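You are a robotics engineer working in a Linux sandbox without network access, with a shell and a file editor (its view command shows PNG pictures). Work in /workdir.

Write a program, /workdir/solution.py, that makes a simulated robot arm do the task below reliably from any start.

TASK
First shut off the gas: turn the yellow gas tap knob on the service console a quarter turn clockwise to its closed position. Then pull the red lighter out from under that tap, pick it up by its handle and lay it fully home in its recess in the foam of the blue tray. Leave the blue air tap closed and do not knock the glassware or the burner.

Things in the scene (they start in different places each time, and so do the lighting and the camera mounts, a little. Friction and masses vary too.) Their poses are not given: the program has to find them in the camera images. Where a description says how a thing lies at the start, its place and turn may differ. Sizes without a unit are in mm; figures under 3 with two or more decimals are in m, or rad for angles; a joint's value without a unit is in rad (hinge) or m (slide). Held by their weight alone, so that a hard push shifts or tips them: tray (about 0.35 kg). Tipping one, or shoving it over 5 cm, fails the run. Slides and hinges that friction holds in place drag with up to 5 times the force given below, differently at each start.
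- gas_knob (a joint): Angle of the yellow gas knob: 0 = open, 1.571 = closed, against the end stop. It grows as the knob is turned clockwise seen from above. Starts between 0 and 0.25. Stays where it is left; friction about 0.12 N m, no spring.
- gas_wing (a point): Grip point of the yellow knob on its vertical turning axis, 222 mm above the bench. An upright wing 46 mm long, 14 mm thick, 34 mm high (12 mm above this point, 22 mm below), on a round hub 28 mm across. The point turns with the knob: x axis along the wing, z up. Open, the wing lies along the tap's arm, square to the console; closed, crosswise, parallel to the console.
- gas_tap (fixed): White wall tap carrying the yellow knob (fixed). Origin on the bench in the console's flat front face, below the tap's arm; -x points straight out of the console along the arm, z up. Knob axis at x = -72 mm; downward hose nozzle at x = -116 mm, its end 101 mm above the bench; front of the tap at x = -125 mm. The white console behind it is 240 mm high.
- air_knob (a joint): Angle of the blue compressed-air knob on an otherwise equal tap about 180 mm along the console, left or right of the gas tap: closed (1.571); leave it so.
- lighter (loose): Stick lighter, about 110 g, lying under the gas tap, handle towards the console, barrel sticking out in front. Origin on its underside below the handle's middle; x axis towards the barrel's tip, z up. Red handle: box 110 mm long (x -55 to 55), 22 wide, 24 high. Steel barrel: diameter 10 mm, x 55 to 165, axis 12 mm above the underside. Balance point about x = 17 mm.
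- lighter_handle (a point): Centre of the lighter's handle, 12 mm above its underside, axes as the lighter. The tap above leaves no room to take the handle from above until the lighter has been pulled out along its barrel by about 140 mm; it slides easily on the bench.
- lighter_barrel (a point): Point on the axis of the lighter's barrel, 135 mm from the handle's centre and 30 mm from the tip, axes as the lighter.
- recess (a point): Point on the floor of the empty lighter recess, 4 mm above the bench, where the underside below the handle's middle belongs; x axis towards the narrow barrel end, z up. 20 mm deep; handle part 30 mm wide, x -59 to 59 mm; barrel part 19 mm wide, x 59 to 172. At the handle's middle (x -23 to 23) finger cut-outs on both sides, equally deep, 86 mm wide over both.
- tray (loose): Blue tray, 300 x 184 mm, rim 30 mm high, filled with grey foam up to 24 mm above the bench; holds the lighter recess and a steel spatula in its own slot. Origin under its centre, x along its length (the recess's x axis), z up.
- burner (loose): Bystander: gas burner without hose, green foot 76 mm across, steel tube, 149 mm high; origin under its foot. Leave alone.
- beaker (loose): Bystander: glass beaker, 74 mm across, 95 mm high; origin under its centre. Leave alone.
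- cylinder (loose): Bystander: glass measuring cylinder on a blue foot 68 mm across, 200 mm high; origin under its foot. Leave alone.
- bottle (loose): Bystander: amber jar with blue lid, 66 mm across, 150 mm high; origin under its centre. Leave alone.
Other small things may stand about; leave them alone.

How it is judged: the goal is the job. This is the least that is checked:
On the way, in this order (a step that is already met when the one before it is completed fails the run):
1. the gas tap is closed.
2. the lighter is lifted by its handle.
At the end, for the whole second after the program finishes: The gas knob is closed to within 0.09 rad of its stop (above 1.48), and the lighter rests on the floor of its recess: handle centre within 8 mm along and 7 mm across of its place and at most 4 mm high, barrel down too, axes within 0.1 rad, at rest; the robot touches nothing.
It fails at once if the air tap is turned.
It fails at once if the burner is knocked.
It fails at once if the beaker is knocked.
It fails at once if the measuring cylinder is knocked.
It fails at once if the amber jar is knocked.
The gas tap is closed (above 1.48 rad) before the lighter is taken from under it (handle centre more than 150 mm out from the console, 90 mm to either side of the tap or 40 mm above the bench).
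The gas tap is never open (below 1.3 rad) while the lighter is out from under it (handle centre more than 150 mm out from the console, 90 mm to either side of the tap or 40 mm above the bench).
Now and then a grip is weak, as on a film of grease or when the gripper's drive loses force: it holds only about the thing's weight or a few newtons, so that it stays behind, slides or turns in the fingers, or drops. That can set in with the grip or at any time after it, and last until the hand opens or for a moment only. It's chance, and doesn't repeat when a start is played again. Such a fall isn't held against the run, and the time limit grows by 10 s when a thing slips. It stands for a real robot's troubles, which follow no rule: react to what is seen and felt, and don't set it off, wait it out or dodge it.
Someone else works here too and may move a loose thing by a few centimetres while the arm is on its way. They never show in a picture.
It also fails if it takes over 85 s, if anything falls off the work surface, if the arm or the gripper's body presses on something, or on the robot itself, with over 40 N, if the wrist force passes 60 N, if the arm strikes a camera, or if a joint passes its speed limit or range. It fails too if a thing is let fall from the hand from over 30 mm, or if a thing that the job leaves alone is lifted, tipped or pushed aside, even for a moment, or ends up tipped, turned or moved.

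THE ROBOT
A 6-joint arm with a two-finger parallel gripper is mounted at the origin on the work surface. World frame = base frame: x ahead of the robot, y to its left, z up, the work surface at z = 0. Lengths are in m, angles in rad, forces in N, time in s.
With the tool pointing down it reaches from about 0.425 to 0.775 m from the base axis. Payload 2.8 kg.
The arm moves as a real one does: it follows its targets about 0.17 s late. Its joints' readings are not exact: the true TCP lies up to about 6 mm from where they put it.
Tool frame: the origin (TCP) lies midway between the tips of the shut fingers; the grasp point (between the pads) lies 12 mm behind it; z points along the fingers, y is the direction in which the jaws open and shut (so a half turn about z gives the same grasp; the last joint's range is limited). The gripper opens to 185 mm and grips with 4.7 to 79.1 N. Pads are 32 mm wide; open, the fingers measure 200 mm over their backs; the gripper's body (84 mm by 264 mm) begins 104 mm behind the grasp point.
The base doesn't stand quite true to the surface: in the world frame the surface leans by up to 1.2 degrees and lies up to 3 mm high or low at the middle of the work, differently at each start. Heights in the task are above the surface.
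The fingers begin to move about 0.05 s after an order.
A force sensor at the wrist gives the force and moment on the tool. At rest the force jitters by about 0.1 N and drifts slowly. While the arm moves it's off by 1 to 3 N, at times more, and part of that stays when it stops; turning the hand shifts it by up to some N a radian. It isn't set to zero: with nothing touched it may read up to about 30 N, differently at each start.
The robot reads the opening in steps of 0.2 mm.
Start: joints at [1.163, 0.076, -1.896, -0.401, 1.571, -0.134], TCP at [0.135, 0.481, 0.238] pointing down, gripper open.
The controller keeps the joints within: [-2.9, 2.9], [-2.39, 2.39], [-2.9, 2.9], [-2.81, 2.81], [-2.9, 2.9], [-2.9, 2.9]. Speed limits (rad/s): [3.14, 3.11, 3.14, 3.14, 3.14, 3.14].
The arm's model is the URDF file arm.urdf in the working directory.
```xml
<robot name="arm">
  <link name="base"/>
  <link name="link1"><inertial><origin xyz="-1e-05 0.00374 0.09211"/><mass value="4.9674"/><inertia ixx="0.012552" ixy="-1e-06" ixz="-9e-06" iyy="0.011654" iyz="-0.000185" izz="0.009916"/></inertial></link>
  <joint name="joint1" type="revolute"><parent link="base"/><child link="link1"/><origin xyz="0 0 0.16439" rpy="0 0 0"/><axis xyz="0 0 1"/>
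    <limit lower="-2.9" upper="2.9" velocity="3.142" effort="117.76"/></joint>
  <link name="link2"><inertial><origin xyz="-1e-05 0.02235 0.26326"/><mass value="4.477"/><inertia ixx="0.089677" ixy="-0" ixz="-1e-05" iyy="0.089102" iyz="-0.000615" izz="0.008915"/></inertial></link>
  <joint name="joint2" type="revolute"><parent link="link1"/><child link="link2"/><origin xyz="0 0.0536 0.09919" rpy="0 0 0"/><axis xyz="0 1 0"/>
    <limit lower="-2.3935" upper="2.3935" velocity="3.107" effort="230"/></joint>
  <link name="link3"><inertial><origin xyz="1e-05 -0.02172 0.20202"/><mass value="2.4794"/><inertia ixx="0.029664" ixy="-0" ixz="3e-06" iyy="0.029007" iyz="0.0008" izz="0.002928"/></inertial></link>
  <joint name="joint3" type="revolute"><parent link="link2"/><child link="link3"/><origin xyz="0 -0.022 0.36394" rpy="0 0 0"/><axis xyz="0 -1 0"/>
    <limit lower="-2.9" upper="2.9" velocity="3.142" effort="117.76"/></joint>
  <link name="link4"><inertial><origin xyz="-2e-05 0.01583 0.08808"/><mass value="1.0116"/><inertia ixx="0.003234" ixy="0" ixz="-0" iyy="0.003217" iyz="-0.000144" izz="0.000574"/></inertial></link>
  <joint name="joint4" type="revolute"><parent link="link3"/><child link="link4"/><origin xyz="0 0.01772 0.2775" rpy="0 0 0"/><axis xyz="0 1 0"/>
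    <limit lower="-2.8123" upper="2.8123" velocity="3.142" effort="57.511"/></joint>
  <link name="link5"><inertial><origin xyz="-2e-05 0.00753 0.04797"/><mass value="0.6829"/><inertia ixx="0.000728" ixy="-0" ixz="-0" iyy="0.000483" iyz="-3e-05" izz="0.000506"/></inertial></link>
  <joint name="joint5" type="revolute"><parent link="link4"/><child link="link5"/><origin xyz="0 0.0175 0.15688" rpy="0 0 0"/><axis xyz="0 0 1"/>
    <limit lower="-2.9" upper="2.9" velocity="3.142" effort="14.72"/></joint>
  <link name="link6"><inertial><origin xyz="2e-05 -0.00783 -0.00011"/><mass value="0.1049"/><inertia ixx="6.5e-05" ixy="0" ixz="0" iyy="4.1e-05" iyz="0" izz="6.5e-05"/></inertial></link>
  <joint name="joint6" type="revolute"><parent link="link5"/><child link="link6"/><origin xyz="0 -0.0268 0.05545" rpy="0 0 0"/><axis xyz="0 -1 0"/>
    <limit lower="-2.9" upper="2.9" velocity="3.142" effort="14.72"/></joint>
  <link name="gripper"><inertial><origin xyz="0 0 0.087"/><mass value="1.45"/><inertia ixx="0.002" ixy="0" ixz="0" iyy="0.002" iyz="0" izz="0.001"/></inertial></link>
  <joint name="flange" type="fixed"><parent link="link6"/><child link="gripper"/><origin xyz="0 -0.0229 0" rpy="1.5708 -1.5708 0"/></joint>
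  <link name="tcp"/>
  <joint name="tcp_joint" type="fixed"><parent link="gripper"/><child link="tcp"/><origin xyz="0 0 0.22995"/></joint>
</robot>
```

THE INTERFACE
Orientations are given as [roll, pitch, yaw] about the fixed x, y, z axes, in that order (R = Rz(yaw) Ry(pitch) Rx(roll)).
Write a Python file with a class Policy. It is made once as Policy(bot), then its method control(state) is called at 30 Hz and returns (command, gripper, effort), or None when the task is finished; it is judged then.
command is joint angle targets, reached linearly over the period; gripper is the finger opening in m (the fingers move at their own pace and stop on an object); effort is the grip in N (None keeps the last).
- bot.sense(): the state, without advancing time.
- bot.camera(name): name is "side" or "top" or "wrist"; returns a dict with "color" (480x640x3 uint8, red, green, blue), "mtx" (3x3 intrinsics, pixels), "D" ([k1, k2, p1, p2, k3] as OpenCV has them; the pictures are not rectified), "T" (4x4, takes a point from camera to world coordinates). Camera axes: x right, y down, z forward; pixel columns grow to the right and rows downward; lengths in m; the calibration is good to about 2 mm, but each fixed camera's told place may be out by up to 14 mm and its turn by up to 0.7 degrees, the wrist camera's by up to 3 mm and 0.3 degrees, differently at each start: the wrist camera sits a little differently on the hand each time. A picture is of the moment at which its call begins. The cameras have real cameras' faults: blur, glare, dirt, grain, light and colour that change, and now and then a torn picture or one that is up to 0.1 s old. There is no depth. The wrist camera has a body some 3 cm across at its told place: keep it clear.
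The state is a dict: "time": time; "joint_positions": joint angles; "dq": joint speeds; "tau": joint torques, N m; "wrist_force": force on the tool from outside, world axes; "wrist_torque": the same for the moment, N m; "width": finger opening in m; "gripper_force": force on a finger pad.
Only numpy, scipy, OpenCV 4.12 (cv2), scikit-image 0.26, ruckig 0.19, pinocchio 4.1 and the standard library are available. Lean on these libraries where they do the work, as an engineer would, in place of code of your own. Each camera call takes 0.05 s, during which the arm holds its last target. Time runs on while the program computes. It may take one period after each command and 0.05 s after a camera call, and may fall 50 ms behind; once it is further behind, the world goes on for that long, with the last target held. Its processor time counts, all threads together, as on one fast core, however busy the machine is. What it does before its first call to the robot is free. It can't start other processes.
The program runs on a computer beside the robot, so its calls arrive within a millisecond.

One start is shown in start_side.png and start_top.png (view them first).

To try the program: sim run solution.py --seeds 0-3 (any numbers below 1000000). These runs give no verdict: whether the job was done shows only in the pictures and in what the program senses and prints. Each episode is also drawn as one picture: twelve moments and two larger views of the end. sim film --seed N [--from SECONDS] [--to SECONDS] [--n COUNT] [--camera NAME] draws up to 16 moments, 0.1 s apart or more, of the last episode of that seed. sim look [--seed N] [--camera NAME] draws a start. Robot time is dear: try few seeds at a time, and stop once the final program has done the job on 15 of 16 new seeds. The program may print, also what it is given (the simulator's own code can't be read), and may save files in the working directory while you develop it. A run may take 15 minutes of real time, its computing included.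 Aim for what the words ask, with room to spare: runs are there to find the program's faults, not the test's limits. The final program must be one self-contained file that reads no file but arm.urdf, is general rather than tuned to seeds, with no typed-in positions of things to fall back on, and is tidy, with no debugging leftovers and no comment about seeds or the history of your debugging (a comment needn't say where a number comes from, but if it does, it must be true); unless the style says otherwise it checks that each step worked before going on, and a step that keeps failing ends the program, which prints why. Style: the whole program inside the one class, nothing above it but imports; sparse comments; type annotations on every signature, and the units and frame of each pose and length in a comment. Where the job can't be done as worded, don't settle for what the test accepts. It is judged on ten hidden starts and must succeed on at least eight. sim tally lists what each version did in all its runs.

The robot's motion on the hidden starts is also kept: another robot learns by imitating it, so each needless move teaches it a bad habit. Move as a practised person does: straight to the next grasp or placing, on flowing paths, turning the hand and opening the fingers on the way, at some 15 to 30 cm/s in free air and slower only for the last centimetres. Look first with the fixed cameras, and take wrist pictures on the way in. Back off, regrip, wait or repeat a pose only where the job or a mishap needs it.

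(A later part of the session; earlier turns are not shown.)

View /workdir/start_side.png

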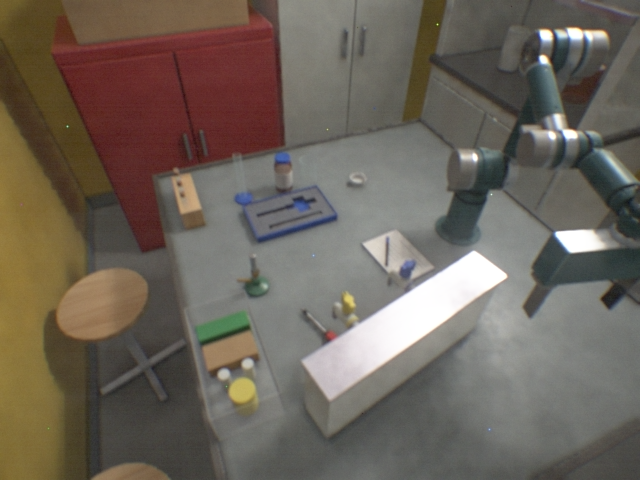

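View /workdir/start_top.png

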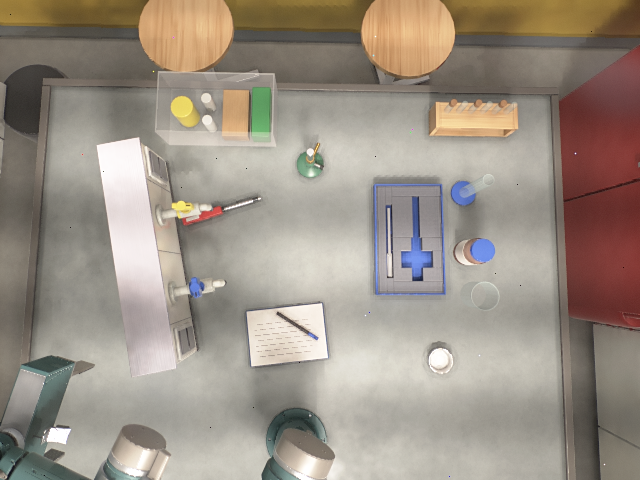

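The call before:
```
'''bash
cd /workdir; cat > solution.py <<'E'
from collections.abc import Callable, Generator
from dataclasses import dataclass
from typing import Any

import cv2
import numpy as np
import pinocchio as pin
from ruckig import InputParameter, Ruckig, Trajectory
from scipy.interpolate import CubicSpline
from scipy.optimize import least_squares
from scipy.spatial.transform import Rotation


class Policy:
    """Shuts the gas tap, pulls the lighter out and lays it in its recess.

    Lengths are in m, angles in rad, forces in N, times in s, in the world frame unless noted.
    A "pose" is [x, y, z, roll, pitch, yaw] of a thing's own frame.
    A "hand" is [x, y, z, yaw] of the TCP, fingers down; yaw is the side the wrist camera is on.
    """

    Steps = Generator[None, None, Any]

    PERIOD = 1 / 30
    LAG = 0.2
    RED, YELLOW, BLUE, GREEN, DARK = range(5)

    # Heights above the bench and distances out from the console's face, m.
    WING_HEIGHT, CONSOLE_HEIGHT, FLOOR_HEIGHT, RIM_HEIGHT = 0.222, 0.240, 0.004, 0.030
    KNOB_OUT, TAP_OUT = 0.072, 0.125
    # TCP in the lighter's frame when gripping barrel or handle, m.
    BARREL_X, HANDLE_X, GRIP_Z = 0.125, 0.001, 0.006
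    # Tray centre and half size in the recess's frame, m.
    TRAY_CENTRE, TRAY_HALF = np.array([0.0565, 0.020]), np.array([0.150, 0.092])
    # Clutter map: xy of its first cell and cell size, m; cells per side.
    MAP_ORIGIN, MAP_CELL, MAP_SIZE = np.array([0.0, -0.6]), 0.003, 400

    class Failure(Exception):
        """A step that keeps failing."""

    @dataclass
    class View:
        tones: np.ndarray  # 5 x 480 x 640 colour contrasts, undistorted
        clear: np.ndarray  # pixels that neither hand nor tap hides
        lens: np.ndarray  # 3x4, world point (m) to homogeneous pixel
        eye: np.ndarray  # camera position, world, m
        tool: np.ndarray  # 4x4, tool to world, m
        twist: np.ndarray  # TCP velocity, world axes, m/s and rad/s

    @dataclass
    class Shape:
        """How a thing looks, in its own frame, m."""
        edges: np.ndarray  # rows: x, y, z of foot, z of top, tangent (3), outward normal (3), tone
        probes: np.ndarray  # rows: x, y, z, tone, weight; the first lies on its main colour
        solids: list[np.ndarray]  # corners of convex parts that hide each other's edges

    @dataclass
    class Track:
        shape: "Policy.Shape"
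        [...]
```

        length = len(legs) * max(np.linalg.norm(legs[:, :3], axis=1).max(), 0.2 * np.abs(legs[:, 3]).max())
        if length < 1e-4:
            return
        for stroke in [s for s in self.strokes if s.start + s.timing.duration <= self.clock]:
            self.rest = self.rest + stroke.shift(1.0)
        self.strokes = [s for s in self.strokes if s.start + s.timing.duration > self.clock]
        limits, timing = InputParameter(1), Trajectory(1)
        limits.current_position, limits.target_position = [0.0], [1.0]
        limits.max_velocity, limits.max_acceleration = [speed / length], [3.5 * speed / length]
        limits.max_jerk = [min(25 * speed / length, 1200.0)]
        Ruckig(1).calculate(limits, timing)
        self.strokes.append(self.Stroke(self.clock, timing, CubicSpline(np.linspace(0, 1, len(path)), path - path[0])))

    def halt(self) -> None:
        """Brakes to a stop in a quarter of a second."""
        here = self.hand_at(self.clock)
        velocity = (self.hand_at(self.clock + 0.01) - here) / 0.01
        limits, timing = InputParameter(1), Trajectory(1)
        limits.current_position, limits.current_velocity, limits.target_position = [0.0], [8.0], [1.0]
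        limits.max_velocity, limits.max_acceleration, limits.max_jerk = [8.0], [40.0], [2000.0]
        Ruckig(1).calculate(limits, timing)
        self.rest = here
        self.strokes = [self.Stroke(self.clock, timing, CubicSpline([0, 1], [np.zeros(4), velocity / 8]))]

    def until(self, time_left: float) -> Steps:
        while self.time_left() > time_left:
            yield

    def pause(self, duration: float) -> Steps:
        for _ in range(round(duration / self.PERIOD)):
            yield

    def travel(self, hand: np.ndarray, hover: float) -> Steps:
        """Sets off in one arc for a place hover (m) above the hand, coming down only clear of the taps."""
        start, above = self.goal(), hand + [0, 0, hover, 0]
        if start[2] < above[2]:
            self.move(self.raised(above[2]))
            yield from self.until(0.3)
        level = self.goal()[2]
        self.move(np.append(above[:2], [level, above[3]]))
        while self.time_left() > 0 and level > above[2] + 0.01:
            soon = self.hand_at(self.clock + 0.1)
            if self.out_from_console(soon[:2]) > self.TAP_OUT + 0.035 and self.time_left() < 0.8:
                break
            yield
        self.move(above)

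    def home_in(self, watch: Callable[[View], None], track: Track, aim: Callable[[], np.ndarray],
                hover: float, blind: float, proceed: Callable[[], bool] | None = None) -> Steps:
        """Steers by wrist pictures from hover down to blind (m above the aim) and on to the aim.

        Tells whether the thing was seen well enough to go down."""
        height, pictures = hover, 0
        while proceed is None or proceed():
            if height == 0 and self.hand_now()[2] - aim()[2] < blind:
                return True
            watch((yield from self.look()))
            pictures += self.time_left() < 0
            sure = track.agreed >= 2 and track.rival is None
            if height == 0 and track.rival is not None:
                self.halt()
                height = max(self.goal()[2] - aim()[2], blind)
            if pictures > 8:
                return False
            if track is self.lighter and aim == self.handle_hand and not self.handle_is_free():
                if sure:
                    return True
                continue
            if track.rival is None:
                self.move(aim() + [0, 0, height, 0], speed=0.15)
            settling = np.abs(self.hand_at(self.clock + 0.25) - self.goal())
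            if height and sure and np.all(settling < [0.004, 0.004, 0.02, 0.04]):
                height = 0
                self.move(aim(), speed=0.09)
            yield from self.pause(0.1)
        return False

    def land(self) -> Steps:
        """Lets the descent end; backs off 3 mm if the hand meets something first."""
        bias = self.state["wrist_force"][2]
        while self.time_left() > -0.12:
            yield
            if self.state["wrist_force"][2] - bias > 8:
                self.rest, self.strokes = self.hand_now() + [0, 0, 0.003, 0], []
                yield from self.pause(self.LAG)
                return False
        return True

    def give_way(self, bias: np.ndarray) -> None:
        """Drifts with the wrist force, so that the hand centres itself on the knob."""
        force = self.state["wrist_force"] - bias
        self.rest[:3] += 1.5e-4 * self.PERIOD * np.sign(force) * np.maximum(np.abs(force) - 3, 0)

    def await_grip(self) -> Steps:
        for _ in range(30):
            before = self.state["width"]
            yield
            if self.state["width"] < 0.035 and before - self.state["width"] < 0.0003:
                return

    def holds(self, thickness: float) -> bool:
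        return abs(self.state["width"] - thickness) < 0.004

    # ---- Geometry ----

    @staticmethod
    def heading(yaw: Any) -> np.ndarray:
        return np.stack([np.cos(yaw), np.sin(yaw)], axis=-1)

    @staticmethod
    def near(angle: float, reference: float, period: float = 2 * np.pi) -> float:
        return reference + (angle - reference + period / 2) % period - period / 2

    @staticmethod
    def placed(pose: np.ndarray, points: np.ndarray) -> np.ndarray:
        """Points from a thing's frame to the world, m."""
        return points @ pin.rpy.rpyToMatrix(*pose[3:]).T + pose[:3]

    @staticmethod
    def local(pose: np.ndarray, points: np.ndarray) -> np.ndarray:
        """Points from the world to a thing's frame, m."""
        return (points - pose[:3]) @ pin.rpy.rpyToMatrix(*pose[3:])

    @staticmethod
    def box(xs: Any, ys: Any, zs: Any) -> np.ndarray:
        return np.array([(x, y, z) for x in xs for y in ys for z in zs])

    @staticmethod
    def project(view: View, points: np.ndarray) -> np.ndarray:
        """World points (m) to pixels."""
        seen = points @ view.lens[:, :3].T + view.lens[:, 3]
        return seen[..., :2] / np.maximum(seen[..., 2:], 0.01)

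    @staticmethod
    def lift(view: View, pixels: np.ndarray, z: float) -> np.ndarray:
        """Pixels to world points (m) at height z."""
        rays = np.column_stack([pixels, np.ones(len(pixels))]) @ np.linalg.inv(view.lens[:, :3]).T
        return view.eye + rays * (z - view.eye[2]) / rays[:, 2:]

    # ---- Shapes, each in its own frame, m ----

    @staticmethod
    def walls(corners: Any, foot: float, top: float, tone: int, step: float) -> np.ndarray:
        """Edge rows along a line of xy corners that has the tone on its left."""
        rows = []
        for a, b in zip(np.array(corners[:-1]), np.array(corners[1:])):
            length = np.linalg.norm(b - a)
            tx, ty = (b - a) / length
            count = max(1, round(length / step))
            rows += [(*(a + (b - a) * (i + 0.5) / count), foot, top, tx, ty, 0, ty, -tx, 0, tone) for i in range(count)]
        return np.array(rows)

    def probes(self, xs: Any, ys: Any, z: float, tone: int, weight: float) -> np.ndarray:
        points = self.box(xs, ys, [z])
        return np.column_stack([points, np.tile([tone, weight / len(points)], (len(points), 1))])

    def ring(self, radius: float, z: float, tone: int, weight: float) -> np.ndarray:
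        points = radius * self.heading(np.arange(12) * np.pi / 6)
        return np.column_stack([points, np.tile([z, tone, weight / 12], (12, 1))])

    def knob_shape(self, tone: int) -> Shape:
        circle = self.heading(np.linspace(0, 2 * np.pi, 17))
        wing = np.array([(-1, -1), (1, -1), (1, 1), (-1, 1), (-1, -1)]) * [0.023, 0.007]
        parts = [(wing, -0.022, 0.012), (0.011 * circle, 0.011, 0.014), (0.014 * circle, -0.030, -0.022)]
        return self.Shape(
            np.vstack([self.walls(*part, tone, 0.0035) for part in parts]),
            np.vstack([self.probes([0], [0, -0.007, 0.007], 0.012, tone, 0.4),
                       self.probes([-0.019, 0.019], [-0.004, 0.004], 0.012, tone, 0.3),
                       self.probes([-0.019, 0.019], [0], -0.015, tone, 0.3),
                       self.probes([-0.02, 0.02], [-0.013, 0.013], 0.012, tone, -0.3),
                       self.ring(0.034, 0.0, tone, -0.8)]),
            [np.array([(*xy, z) for xy in corners for z in (foot, top)]) for corners, foot, top in parts])

    def build_shapes(self) -> None:
        red, blue, dark = self.RED, self.BLUE, self.DARK
        self.lighter_shape = self.Shape(
            np.vstack([self.walls([(0.053, 0.011), (-0.055, 0.011)], 0.001, 0.023, red, 0.006),
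                       self.walls([(-0.055, 0.008), (-0.055, -0.008)], 0.001, 0.023, red, 0.003),
                       self.walls([(-0.055, -0.011), (0.053, -0.011)], 0.001, 0.023, red, 0.006),
                       self.walls([(0.055, -0.005), (0.055, 0.005)], 0.019, 0.023, red, 0.0017),
                       # The black band near the barrel's tip.
                       self.walls([(0.143, -0.0055), (0.157, -0.0055)], 0.012, 0.012, dark, 0.004),
                       self.walls([(0.157, 0.0055), (0.143, 0.0055)], 0.012, 0.012, dark, 0.004),
                       self.walls([(0.143, 0.002), (0.143, -0.002)], 0.017, 0.017, dark, 0.001),
                       self.walls([(0.157, -0.002), (0.157, 0.002)], 0.017, 0.017, dark, 0.002)]),
            np.vstack([self.probes([0.04, 0.05, 0.025, 0.01], [0, -0.007, 0.007], 0.022, red, 0.7),
                       self.probes([-0.051, -0.03, -0.01], [-0.009, 0.009], 0.022, red, 0.3),
                       self.probes([-0.03, 0.01, 0.03, 0.05], [-0.018, 0.018], 0.012, red, -0.4),
                       self.probes([-0.066, 0.063, 0.07], [-0.006, 0.006], 0.012, red, -0.6),
                       self.probes([0.146, 0.15, 0.154], [0], 0.015, dark, 0.4),
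                       self.probes([0.128, 0.137], [0], 0.016, dark, -0.15),
                       self.probes([0.15], [-0.014, 0.014], 0.012, dark, -0.2)]), [])

        half = [(-0.059, -0.015), (-0.023, -0.015), (-0.023, -0.043), (0.023, -0.043), (0.023, -0.015),
                (0.059, -0.015), (0.059, -0.0095), (0.172, -0.0095)]
        recess = half + [(x, -y) for x, y in half[::-1]] + half[:1]
        square = np.array([(-1, -1), (1, -1), (1, 1), (-1, 1), (-1, -1)])
        outer, inner = (self.TRAY_CENTRE + square * (self.TRAY_HALF - inset) for inset in (0.0, 0.004))
        rim = self.walls((outer + inner) / 2, 0.026, 0.026, blue, 0.05)
        self.tray_shape = self.Shape(
            np.vstack([self.walls(recess, 0.02, 0.02, dark, 0.01), self.walls(outer, -0.004, 0.026, blue, 0.02),
                       self.walls(inner[::-1], 0.02, 0.026, blue, 0.02)]),
            np.vstack([self.probes([0, -0.014, 0.014], [0, -0.032, 0.032], 0.005, blue, 0.35),
                       self.probes([-0.048, -0.035, 0.035, 0.05], [-0.007, 0.007], 0.005, blue, 0.2),
                       self.probes([0.08, 0.11, 0.14, 0.16], [0], 0.01, blue, 0.25),
                       np.column_stack([rim[:, :3], np.tile([blue, 0.3 / len(rim)], (len(rim), 1))]),
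                       self.probes([-0.05, -0.032, 0.032, 0.05], [-0.024, 0.024], 0.02, blue, -0.4),
                       self.probes([0], [-0.052, 0.052], 0.02, blue, -0.2),
                       self.probes([0.08, 0.12, 0.16], [-0.018, 0.018], 0.02, blue, -0.2),
                       self.probes([-0.069, 0.182], [0], 0.02, blue, -0.15)]), [])

        self.burner_probes = np.vstack([self.ring(0.02, 0.015, self.GREEN, 0.5), self.ring(0.031, 0.008, self.GREEN, 0.5),
                                        self.ring(0.05, 0.0, self.GREEN, -2.5)])

    # ---- Pictures ----

    def look(self, camera: str = "wrist") -> Steps:
        """A picture on the move; the path runs ahead and catches up around the camera's pause."""
        self.owed += 0.05
        yield
        return self.snap(camera)

    def snap(self, camera: str) -> View:
        state = self.bot.sense()
        return self.develop(camera, self.bot.camera(camera), state)

    def develop(self, camera: str, picture: dict[str, Any], state: dict[str, Any]) -> View:
        if camera not in self.maps:
            self.maps[camera] = cv2.initUndistortRectifyMap(
                picture["mtx"], np.array(picture["D"], float), None, picture["mtx"], (640, 480), cv2.CV_16SC2)
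        image = cv2.remap(picture["color"], *self.maps[camera], cv2.INTER_LINEAR, borderMode=cv2.BORDER_REPLICATE)
        sample = image[20:340:8, 40:600:8].reshape(-1, 3) + 1.0
        gains = np.median(sample.mean(1, keepdims=True) / sample, axis=0)
        r, g, b = (cv2.GaussianBlur(plane.astype(np.float32), (5, 5), 0.8) * float(gain)
                   for plane, gain in zip(cv2.split(image), gains))
        light = cv2.resize(cv2.max(cv2.max(r, g), b), (80, 60), interpolation=cv2.INTER_AREA)
        light = cv2.resize(cv2.GaussianBlur(light, (0, 0), 2), (640, 480)) + 5
        tones = np.stack([r - 1.5 * g + 0.5 * b, cv2.min(r, g) - b, b - cv2.max(r, g), 2 * (g - cv2.max(r, b)),
                          0.5 * (light - r)]) / light

        tool, frame = self.tool_frame(state["joint_positions"]), np.array(picture["T"])
        frame[:3, 3] += tool[:3, :3] @ self.mount_error if camera == "wrist" else self.top_error
        view = self.View(tones, np.ones((480, 640), np.uint8), picture["mtx"] @ np.linalg.inv(frame)[:3], frame[:3, 3],
                         tool, self.jacobian(state["joint_positions"]) @ state["dq"])
        if camera == "wrist":
            for part in self.hand_parts(state["width"]):
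                self.paint(view, view.clear, part @ tool[:3, :3].T + tool[:3, 3], 0)
        for part in self.screens:
            self.paint(view, view.clear, part, 0)
        return view

    def hand_parts(self, width: float) -> list[np.ndarray]:
        """Corners of the gripper's body, fingers and finger slides, tool frame, m."""
        parts = [self.box((-0.1, 0.046), (-0.2, 0.2), [-0.116])]
        for side in (-1, 1):
            pad, slide = side * width / 2, side * (width / 2 + 0.05)
            parts += [np.vstack([self.box((-0.016, 0.016), (pad, pad + side * 0.0075), [0.0]),
                                 self.box((-0.016, 0.016), (pad, pad + side * 0.014), [-0.11])]),
                      self.box((0.0, 0.04), (pad, slide), [-0.104])]
        return parts

    def paint(self, view: View, mask: np.ndarray, corners: np.ndarray, value: int) -> None:
        """Fills the outline of a convex solid (corners in the world, m)."""
        if np.all(corners @ view.lens[2, :3] + view.lens[2, 3] > 0.01):
            cv2.fillConvexPoly(mask, cv2.convexHull(np.rint(self.project(view, corners)).astype(np.int32)), value)

    @staticmethod
    def sample(image: np.ndarray, pixels: np.ndarray) -> np.ndarray:
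        return cv2.remap(image, pixels.astype(np.float32), None, cv2.INTER_LINEAR)

    # ---- Finding things ----

    def match(self, view: View, probes: np.ndarray, spots: np.ndarray, turns: np.ndarray) -> tuple[np.ndarray, float]:
        """Best pose and score over all turns (3x3) and world spots (m) of the first probe."""
        arms = np.einsum("mij,pj->mpi", turns, probes[:, :3] - probes[0, :3])
        at = (spots @ view.lens[:, :3].T + view.lens[:, 3]).astype(np.float32)
        by = (arms @ view.lens[:, :3].T).astype(np.float32)
        scores = np.zeros((len(spots), len(turns)), np.float32)
        for tone in np.unique(probes[:, 3]).astype(int):
            image = np.clip(view.tones[tone] * 4, -1 if tone == self.DARK else 0, 1) * view.clear
            chosen = probes[:, 3] == tone
            u, v, w = (at[:, i, None] + by[:, chosen, i].ravel() for i in range(3))
            values = cv2.remap(image, u / w, v / w, cv2.INTER_NEAREST)
            scores += values.reshape(*scores.shape, -1) @ probes[chosen, 4].astype(np.float32)
        spot, turn = np.unravel_index(scores.argmax(), scores.shape)
        origin = spots[spot] - turns[turn] @ probes[0, :3]
        return np.append(origin, pin.rpy.matrixToRpy(turns[turn])), float(scores[spot, turn])

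    def sweep(self, view: View, probes: np.ndarray, guess: np.ndarray, reach: float, swing: float,
              step: float = 0.003) -> tuple[np.ndarray, float]:
        """Best pose and score within reach (m) and swing (rad) of a guessed pose."""
        steps = np.arange(-reach, reach + 1e-9, step)
        spots = self.placed(guess, probes[0, :3]) + np.stack(np.meshgrid(steps, steps, [0.0]), -1).reshape(-1, 3)
        tone = view.tones[int(probes[0, 3])] * view.clear
        strength = self.sample(tone, self.project(view, spots).reshape(len(steps), -1, 2)).ravel()
        order = np.argsort(-strength)[:min(np.count_nonzero(strength > 0.07), 1500)]
        if len(order) == 0:
            return guess, 0.0
        yaws = guess[5] + np.linspace(-swing, swing, 1 + 2 * round(swing / 0.05))
        turns = Rotation.from_euler("xyz", [(guess[3], guess[4], yaw) for yaw in yaws]).as_matrix()
        pose, score = self.match(view, probes, spots[order], turns)
        pose[5] = self.near(pose[5], guess[5])
        return pose, score

    def trace(self, view: View, shape: Shape, pose: np.ndarray, span: int) -> tuple[np.ndarray, ...]:
        """Looks span pixels to both sides of each visible edge.

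        Gives the found edges' points (thing's frame, m), image normals and pixels, and the share found."""
        edges = shape.edges
        faces_eye = np.sum((self.local(pose, view.eye) - edges[:, :3]) * edges[:, 7:10], axis=1) > 0
        points = np.column_stack([edges[:, :2], np.where(faces_eye, edges[:, 2], edges[:, 3])])
        pixels, along, outward = (self.project(view, self.placed(pose, points + 0.001 * d))
                                  for d in (0, edges[:, 4:7], edges[:, 7:10]))
        along = (along - pixels) / np.linalg.norm(along - pixels, axis=1, keepdims=True)
        normals = along[:, ::-1] * [1, -1]
        normals *= np.sign(np.sum(normals * (outward - pixels), axis=1, keepdims=True))

        offsets = np.arange(-span - 2, span + 3)
        lines = pixels[:, None] + offsets[:, None] * normals[:, None]
        visible = self.sample(view.clear, lines[:, span - 2:span + 7]).min(1) > 0
        if shape.solids:
            own = np.zeros_like(view.clear)
            for solid in shape.solids:
                self.paint(view, own, self.placed(pose, solid), 1)
            visible &= self.sample(own, lines[:, span + 4:span + 5])[:, 0] == 0
        profiles = np.zeros(lines.shape[:2], np.float32)
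        for tone in np.unique(edges[:, 10]).astype(int):
            rows = edges[:, 10] == tone
            profiles[rows] = np.mean([self.sample(view.tones[tone], lines[rows] + k * along[rows, None])
                                      for k in (-1.5, 0, 1.5)], axis=0)
        fall = (profiles[:, :-2] - profiles[:, 2:]) * (self.sample(view.clear, lines[:, 1:-1]) > 0)
        peak = 1 + np.argmax((fall * np.exp(-0.5 * (offsets[1:-1] / span)**2))[:, 1:-1], axis=1)
        before, top, after = (fall[np.arange(len(fall)), peak + k] for k in (-1, 0, 1))
        found = visible & (top > 0.015) & (top >= before) & (top >= after)
        shift = offsets[1:-1][peak] + 0.5 * (after - before) / np.maximum(2 * top - before - after, 1e-6)
        share = np.count_nonzero(found & (np.abs(shift) < 1.5)) / max(np.count_nonzero(visible), 1)
        return points[found], normals[found], (pixels + shift[:, None] * normals)[found], share

    def fit(self, view: View, shape: Shape, guess: np.ndarray, leeway: Any) -> tuple[np.ndarray, np.ndarray] | None:
        """Pose and covariance that lay the shape on the picture's edges; leeway is the guess's spread."""
        def misfit(pose: np.ndarray) -> np.ndarray:
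            gaps = np.sum((self.project(view, self.placed(pose, points)) - pixels) * normals, axis=1)
            return np.append(weights * gaps, (pose - guess) / leeway)

        pose = guess
        for span in (6, 4, 3):
            points, normals, pixels, share = self.trace(view, shape, pose, span)
            if len(points) < 12:
                return None
            # Neighbouring edge errors go together, so many edges count as few.
            full = min(1.0, np.sqrt(20 / len(points))) / 0.5
            weights = np.ones(len(points))
            for _ in range(2):
                gaps = misfit(pose)[:len(points)] / weights
                weights = full / np.sqrt(1 + (gaps / (0.25 * span))**2)
                result = least_squares(misfit, pose, x_scale=leeway, method="lm", max_nfev=14)
                pose = result.x
        if share < 0.5:
            return None
        return pose, np.linalg.inv(result.jac.T @ result.jac)

    def locate(self, view: View, shape: Shape, guess: np.ndarray, reach: float, swing: float,
               leeway: Any = (0.02, 0.02, 0.012, 0.015, 0.015, 0.3)) -> tuple[np.ndarray, np.ndarray] | None:
        rough, score = self.sweep(view, shape.probes, guess, reach, swing)
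        return self.fit(view, shape, rough, np.array(leeway)) if score > 0.25 else None

    def update(self, track: Track, view: View, swing: float = 0.45) -> None:
        """Blends a picture into a track. One that disagrees is believed only if the next bears it out."""
        found = self.locate(view, track.shape, track.pose, 0.06, swing)
        if found is None:
            return
        pose, cov = found
        # The picture may be a little old, and the camera a little askew.
        drift = np.concatenate([view.twist[:3] + np.cross(view.twist[3:], pose[:3] - view.tool[:3, 3]), view.twist[3:]])
        askew = 0.002 * np.linalg.norm(pose[:3] - view.eye)
        cov = cov + 0.02**2 * np.outer(drift, drift) + np.diag([askew, askew, askew, 0.01, 0.01, 0.004])**2
        if not self.agree((track.pose, track.cov), (pose, cov)):
            rival, track.rival = track.rival, (pose, cov)
            if rival is None or not self.agree(rival, (pose, cov)):
                return
            self.doubt(track)
            self.blend(track, *rival)
        self.blend(track, pose, cov)

    @staticmethod
    def agree(a: tuple[np.ndarray, np.ndarray], b: tuple[np.ndarray, np.ndarray]) -> bool:
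        return bool((a[0] - b[0]) @ np.linalg.solve(a[1] + b[1], a[0] - b[0]) < 25)

    @staticmethod
    def blend(track: Track, pose: np.ndarray, cov: np.ndarray) -> None:
        gain = track.cov @ np.linalg.inv(track.cov + cov)
        track.pose = track.pose + gain @ (pose - track.pose)
        track.cov = track.cov - gain @ track.cov
        track.agreed, track.rival = track.agreed + 1, None

    @staticmethod
    def doubt(track: Track) -> None:
        """Forgets how well place and turn were known: the thing may have moved."""
        track.cov = track.cov + np.diag([0.03, 0.03, 0, 0, 0, 0.3])**2
        track.agreed, track.rival = 0, None

    def new_track(self, shape: Shape, pose: Any) -> Track:
        return self.Track(shape, np.array(pose, float), np.diag([0.03, 0.03, 0.004, 0.01, 0.01, 0.3])**2)

    def blobs(self, view: View, tone: int, z: float, areas: tuple[float, float]) -> np.ndarray:
        """World centres (m) of coloured patches at height z whose area (m^2) is in a range."""
        _, _, stats, centres = cv2.connectedComponentsWithStats((view.tones[tone] > 0.14).astype(np.uint8))
        corner, right, below = self.lift(view, np.array([(320, 240), (321, 240), (320, 241)]), z)
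        area = stats[:, cv2.CC_STAT_AREA] * np.linalg.norm(np.cross(right - corner, below - corner))
        return self.lift(view, centres[(area > areas[0]) & (area < areas[1])], z)

    def find_taps(self, view: View) -> bool:
        """The yellow and the blue knob stand 180 mm apart, with the red handle under the yellow one."""
        yellows, blues = (self.blobs(view, tone, self.WING_HEIGHT, (3e-4, 2.5e-3)) for tone in (self.YELLOW, self.BLUE))
        reds = self.blobs(view, self.RED, 0.02, (2e-4, 4e-3))
        pairs = [(abs(np.linalg.norm(gas - air) - 0.18) + 0.3 * np.linalg.norm((red - gas)[:2]), *gas, *air)
                 for gas in yellows for air in blues for red in reds]
        if not pairs or min(pairs)[0] > 0.06:
            return False
        self.gas = self.new_track(self.knob_shape(self.YELLOW), min(pairs)[1:4] + (0, 0, 0))
        self.air = self.new_track(self.knob_shape(self.BLUE), min(pairs)[4:7] + (0, 0, 0))
        return True

    def find_tray(self, view: View) -> bool:
        found = [self.sweep(view, self.tray_shape.probes, np.append(centre, [0, 0, 0]), 0.05, np.pi, 0.005)
                 for centre in self.blobs(view, self.BLUE, self.FLOOR_HEIGHT, (2.5e-3, 0.03))]
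        found = [(score, *pose) for pose, score in found if score > 0.35]
        if not found:
            return False
        self.tray = self.new_track(self.tray_shape, max(found)[1:])
        self.refit_tray(view)
        return True

    def refit_tray(self, view: View) -> None:
        found = self.locate(view, self.tray_shape, self.tray.pose, 0.06, 0.4, (0.01, 0.01, 1e-4, 1e-3, 1e-3, 0.1))
        if found is not None:
            self.tray.pose = found[0]
            self.doubt(self.tray)

    def find_lighter_at_tap(self, view: View) -> bool:
        along = self.air.pose[:2] - self.gas.pose[:2]
        to_tray = self.tray.pose[:2] - self.gas.pose[:2]
        # Direction straight out of the console, which faces the work, rad.
        self.facing = self.near(np.arctan2(along[0], -along[1]), np.arctan2(to_tray[1], to_tray[0]), np.pi)
        self.gas.pose[5], self.air.pose[5] = self.facing + np.pi - 0.12, self.facing + np.pi / 2
        self.gas.cov[5, 5] = 0.1**2
        self.air_seen = self.air.pose[:2] - self.gas.pose[:2]
        guess = np.append(self.gas.pose[:2], [0, 0, 0, self.facing])
        pose, score = self.sweep(view, self.lighter_shape.probes, guess, 0.06, 0.5)
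        self.lighter = self.new_track(self.lighter_shape, pose)
        return score > 0.2

    def find_burner(self, view: View) -> np.ndarray:
        """xy of the round green foot as the top camera has it, m."""
        guess = np.append(self.tray.pose[:2], np.zeros(4))
        return self.sweep(view, self.burner_probes, guess, 0.6, 0.0, 0.006)[0][:2] - self.top_error[:2]

    def map_clutter(self, view: View) -> None:
        """Distance (m) to the nearest thin dark line on the bench: the outlines of things, not shadows."""
        to_world = np.array([[self.MAP_CELL, 0, self.MAP_ORIGIN[0]], [0, self.MAP_CELL, self.MAP_ORIGIN[1]],
                             [0, 0, 0.005], [0, 0, 1]])
        dark = cv2.warpPerspective(view.tones[self.DARK], view.lens @ to_world, (self.MAP_SIZE,) * 2,
                                   flags=cv2.INTER_LINEAR | cv2.WARP_INVERSE_MAP)
        lines = cv2.morphologyEx(dark, cv2.MORPH_TOPHAT, np.ones((5, 5), np.uint8)) > 0.055
        cells = self.MAP_ORIGIN + self.MAP_CELL * np.indices(lines.shape)[::-1].reshape(2, -1).T
        known = self.out_from_console(cells) < self.TAP_OUT + 0.02
        for pose, centre, half in ((self.lighter.pose, [0.055, 0, 0], (0.11, 0.011)),
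                                   (self.tray.pose, [*self.TRAY_CENTRE, 0], self.TRAY_HALF)):
            known |= self.box_distance(np.append(self.placed(pose, np.array(centre))[:2], pose[5]), cells, half) < 0.03
        _, labels, stats, _ = cv2.connectedComponentsWithStats((lines & ~known.reshape(lines.shape)).astype(np.uint8))
        free = (labels == 0) | (stats[labels, cv2.CC_STAT_AREA] < 25)
        self.clutter = cv2.distanceTransform(free.astype(np.uint8), cv2.DIST_L2, 3) * self.MAP_CELL

    def review_bench(self, view: View) -> None:
        """Someone may have moved the tray or the burner since the first look."""
        self.refit_tray(view)
        guess = np.append(self.burner + self.top_error[:2], np.zeros(4))
        pose, score = self.sweep(view, self.burner_probes, guess, 0.09, 0.0)
        if score > 0.4:
            self.burner = pose[:2] - self.top_error[:2]

    def calibrate_wrist(self, view: View) -> None:
        """Finds where the wrist camera really sits from the edges of the open finger pads."""
        rows = []
        for y in np.array([-0.5, 0.5]) * self.state["width"]:
            rows += [(x, y, -0.0022, -0.0022, 1, 0, 0, 0, 0, 1, self.DARK) for x in np.linspace(-0.011, 0.009, 12)]
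            rows += [(-0.0147, y, z, z, 0, 0, 1, -1, 0, 0, self.DARK) for z in np.linspace(-0.05, -0.008, 12)]
        view.clear[:] = 1
        told = np.append(view.tool[:3, 3], pin.rpy.matrixToRpy(view.tool[:3, :3]))
        found = self.fit(view, self.Shape(np.array(rows), np.empty(0), []), told, np.array([0.002] * 3 + [1e-4] * 3))
        if found is not None:
            self.mount_error = np.clip(-self.local(told, found[0][:3]), -0.004, 0.004)

    def watch_knobs(self, view: View) -> None:
        self.update(self.gas, view)
        if self.air.agreed == 0:
            self.air.pose[:2] = self.gas.pose[:2] + self.air_seen
        self.update(self.air, view, 0.1)
        if min(self.gas.agreed, self.air.agreed) >= 2:
            along = self.air.pose[:2] - self.gas.pose[:2]
            self.facing = self.near(np.arctan2(along[0], -along[1]), self.facing, np.pi)

    def watch_lighter(self, view: View) -> None:
        self.update(self.lighter, view)

    def watch_tray(self, view: View) -> None:
        self.watch_load(view)
        for part in (self.box((-0.055, 0.055), (-0.012, 0.012), (0, 0.024)),
                     self.box((0.055, 0.167), (-0.006, 0.006), (0.007, 0.017))):
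            self.paint(view, view.clear, self.placed(self.load_pose(view), part), 0)
        self.update(self.tray, view)

    def load_pose(self, view: View) -> np.ndarray:
        """World pose of the lighter in the fingers."""
        turn = view.tool[:3, :3] @ pin.rpy.rpyToMatrix(np.pi, 0.0, 0.0) @ pin.rpy.rpyToMatrix(0.0, self.droop, 0.0)
        return np.append(view.tool[:3, 3] - turn @ (self.grip * [1, 0, 1]), pin.rpy.matrixToRpy(turn))

    def watch_load(self, view: View) -> None:
        pass
E
cat > dev/off.py <<'E'
import sys;sys.path.insert(0,'/workdir')
import pickle,numpy as np,cv2,time
cv2.setNumThreads(1)
from solution import Policy
np.set_printoptions(precision=4,suppress=True,linewidth=200)
class Bot:
    def __init__(s,d):s.d=d
    def sense(s):return s.d['st']
    def camera(s,n):return s.d[n]
def start(d):
    p=Policy(Bot(d));t=time.time();list(p.survey());p.dt=time.time()-t;return p
def draw(p,v,im,shape,pose,span=3):
    pts,n,px,sh=p.trace(v,shape,pose,span);S=4
    allp=p.project(v,p.placed(pose,np.vstack([shape.edges[:,:3],shape.edges[:,[0,1,3]]])))
    big=cv2.resize(im,None,fx=S,fy=S,interpolation=cv2.INTER_CUBIC)
    big[cv2.resize(v.clear,None,fx=S,fy=S,interpolation=cv2.INTER_NEAREST)==0]//=2
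    for a in p.project(v,p.placed(pose,pts)):cv2.circle(big,tuple(((a+.5)*S).astype(int)),2,(0,255,0),-1)
    for a in px:cv2.circle(big,tuple(((a+.5)*S).astype(int)),1,(255,0,255),-1)
    c=((allp.min(0)+allp.max(0))/2*S);h=np.ptp(allp,axis=0).max()*S/2+40
    M=np.array([[250/h,0,250-c[0]*250/h],[0,250/h,250-c[1]*250/h]])
    return cv2.warpAffine(big,M,(500,500),flags=cv2.INTER_AREA)
def und(c):return cv2.undistort(c['color'],c['mtx'],np.array(c['D'],float))
def mosaic(ims,fn,n=4):
    ims=ims+[ims[0]*0]*(-len(ims)%n);cv2.imwrite(fn,np.vstack([np.hstack(ims[i:i+n]) for i in range(0,len(ims),n)])[:,:,::-1])
if __name__=='__main__':
  ims=[];me=[]
  for i in range(12):
    d=pickle.load(open(f'data/s{i}.pkl','rb'));p=start(d);v=p.snap('top')
    t=time.time();h=p.barrel_hand();gx=p.local(p.lighter.pose,h[:3])[0];path=p.plan_pull(h,gx);t=time.time()-t
    e=path[-1].copy();e[:2]-=gx*p.heading(e[3]);p.grip=np.array([0,0,.006]);t2=time.time();car=p.plan_carry(e,p.recess_hand());t2=time.time()-t2
    fl,bo=p.room(path[1:],gx)
    print(i,round(p.dt,2),round(t,3),round(t2,3),'mount',p.mount_error*1e3,'gx',round(gx,3),'out',round(float(p.out_from_console(p.lighter.pose[:2])),3),round(float(p.out_from_console(e[:2])),3),'turn',round(e[3]-h[3],2),'gaps',fl.min().round(3),bo.min().round(3),'r',np.hypot(*e[:2]).round(3),'bscore',round(p.sweep(v,p.burner_probes,np.append(p.burner,np.zeros(4)),.09,0)[1],2));me.append(p.mount_error)
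    im=d['top']['color'].copy()
    def P(xy,z=0):return tuple(p.project(v,np.append(xy,z)).round().astype(int))
    for c in np.argwhere(p.clutter==0):cv2.circle(im,P(p.MAP_ORIGIN+c[::-1]*p.MAP_CELL),0,(255,0,255))
    for hs,g,col in((path[[0,-1]],gx,(0,255,0)),(car[::2],0,(255,128,0))):
        for pts in p.lighter_points(hs,g):cv2.line(im,P(pts[0]),P(pts[-1]),col)
    cv2.circle(im,P(p.burner),22,(255,0,0))
    for k in(p.gas,p.air):cv2.circle(im,P(k.pose[:2],.222),3,(0,0,0))
    for a in p.placed(p.tray.pose,p.tray_shape.edges[:,[0,1,3]]):cv2.circle(im,P(a[:2],a[2]),0,(255,255,0))
    ims.append(im[60:400,80:560])
  print(np.mean(me,0),np.std(me,0));mosaic(ims,'pics/a.png')
E
python dev/off.py
```

View /workdir/pics/a.png

```text
0 0.66 0.034 0.022 mount [ 2.0973 -0.8111 -0.343 ] gx 0.125 out 0.079 0.2 turn 0.15 gaps 0.03 0.056 r 0.484 bscore 0.43
1 0.46 0.029 0.026 mount [ 1.6828  1.91   -0.9309] gx 0.125 out 0.071 0.21 turn -0.0 gaps 0.089 0.052 r 0.467 bscore 0.6
2 0.5 0.03 0.022 mount [ 2.5803 -0.722  -2.29  ] gx 0.125 out 0.071 0.21 turn -0.0 gaps 0.152 0.052 r 0.639 bscore 0.48
3 0.37 0.021 0.016 mount [ 0.3597 -0.1496 -0.0645] gx 0.125 out 0.074 0.21 turn -0.0 gaps 0.09 0.055 r 0.51 bscore 0.43
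4 0.48 0.031 0.019 mount [-0.0194 -0.2647 -3.544 ] gx 0.125 out 0.07 0.21 turn -0.0 gaps 0.086 0.049 r 0.454 bscore 0.53
5 0.34 0.027 0.016 mount [-1.8489 -0.8027 -2.6115] gx 0.125 out 0.071 0.21 turn -0.0 gaps 0.081 0.02 r 0.606 bscore 0.54
6 0.41 0.024 0.011 mount [ 0.751  -1.0537  0.6143] gx 0.125 out 0.074 0.21 turn 0.9 gaps 0.036 0.026 r 0.542 bscore 0.45
7 0.4 0.027 0.019 mount [ 0.7564  0.3939 -0.7717] gx 0.125 out 0.069 0.2 turn -0.0 gaps 0.08 0.049 r 0.481 bscore 0.45
8 0.41 0.03 0.024 mount [ 1.0489  0.7779 -1.0742] gx 0.125 out 0.078 0.21 turn 0.6 gaps 0.027 0.059 r 0.62 bscore 0.44
9 0.4 0.028 0.019 mount [ 0.4602 -1.3948 -0.9962] gx 0.125 out 0.074 0.21 turn -0.0 gaps 0.122 0.051 r 0.59 bscore 0.55
10 0.41 0.032 0.019 mount [ 2.013   1.8661 -2.5991] gx 0.125 out 0.072 0.21 turn 0.15 gaps 0.031 0.054 r 0.439 bscore 0.44
11 0.39 0.029 0.019 mount [ 2.7063 -1.3416 -2.6756] gx 0.125 out 0.078 0.21 turn -0.0 gaps 0.049 0.058 r 0.479 bscore 0.41
[ 0.001  -0.0001 -0.0014] [0.0012 0.0011 0.0012]
```

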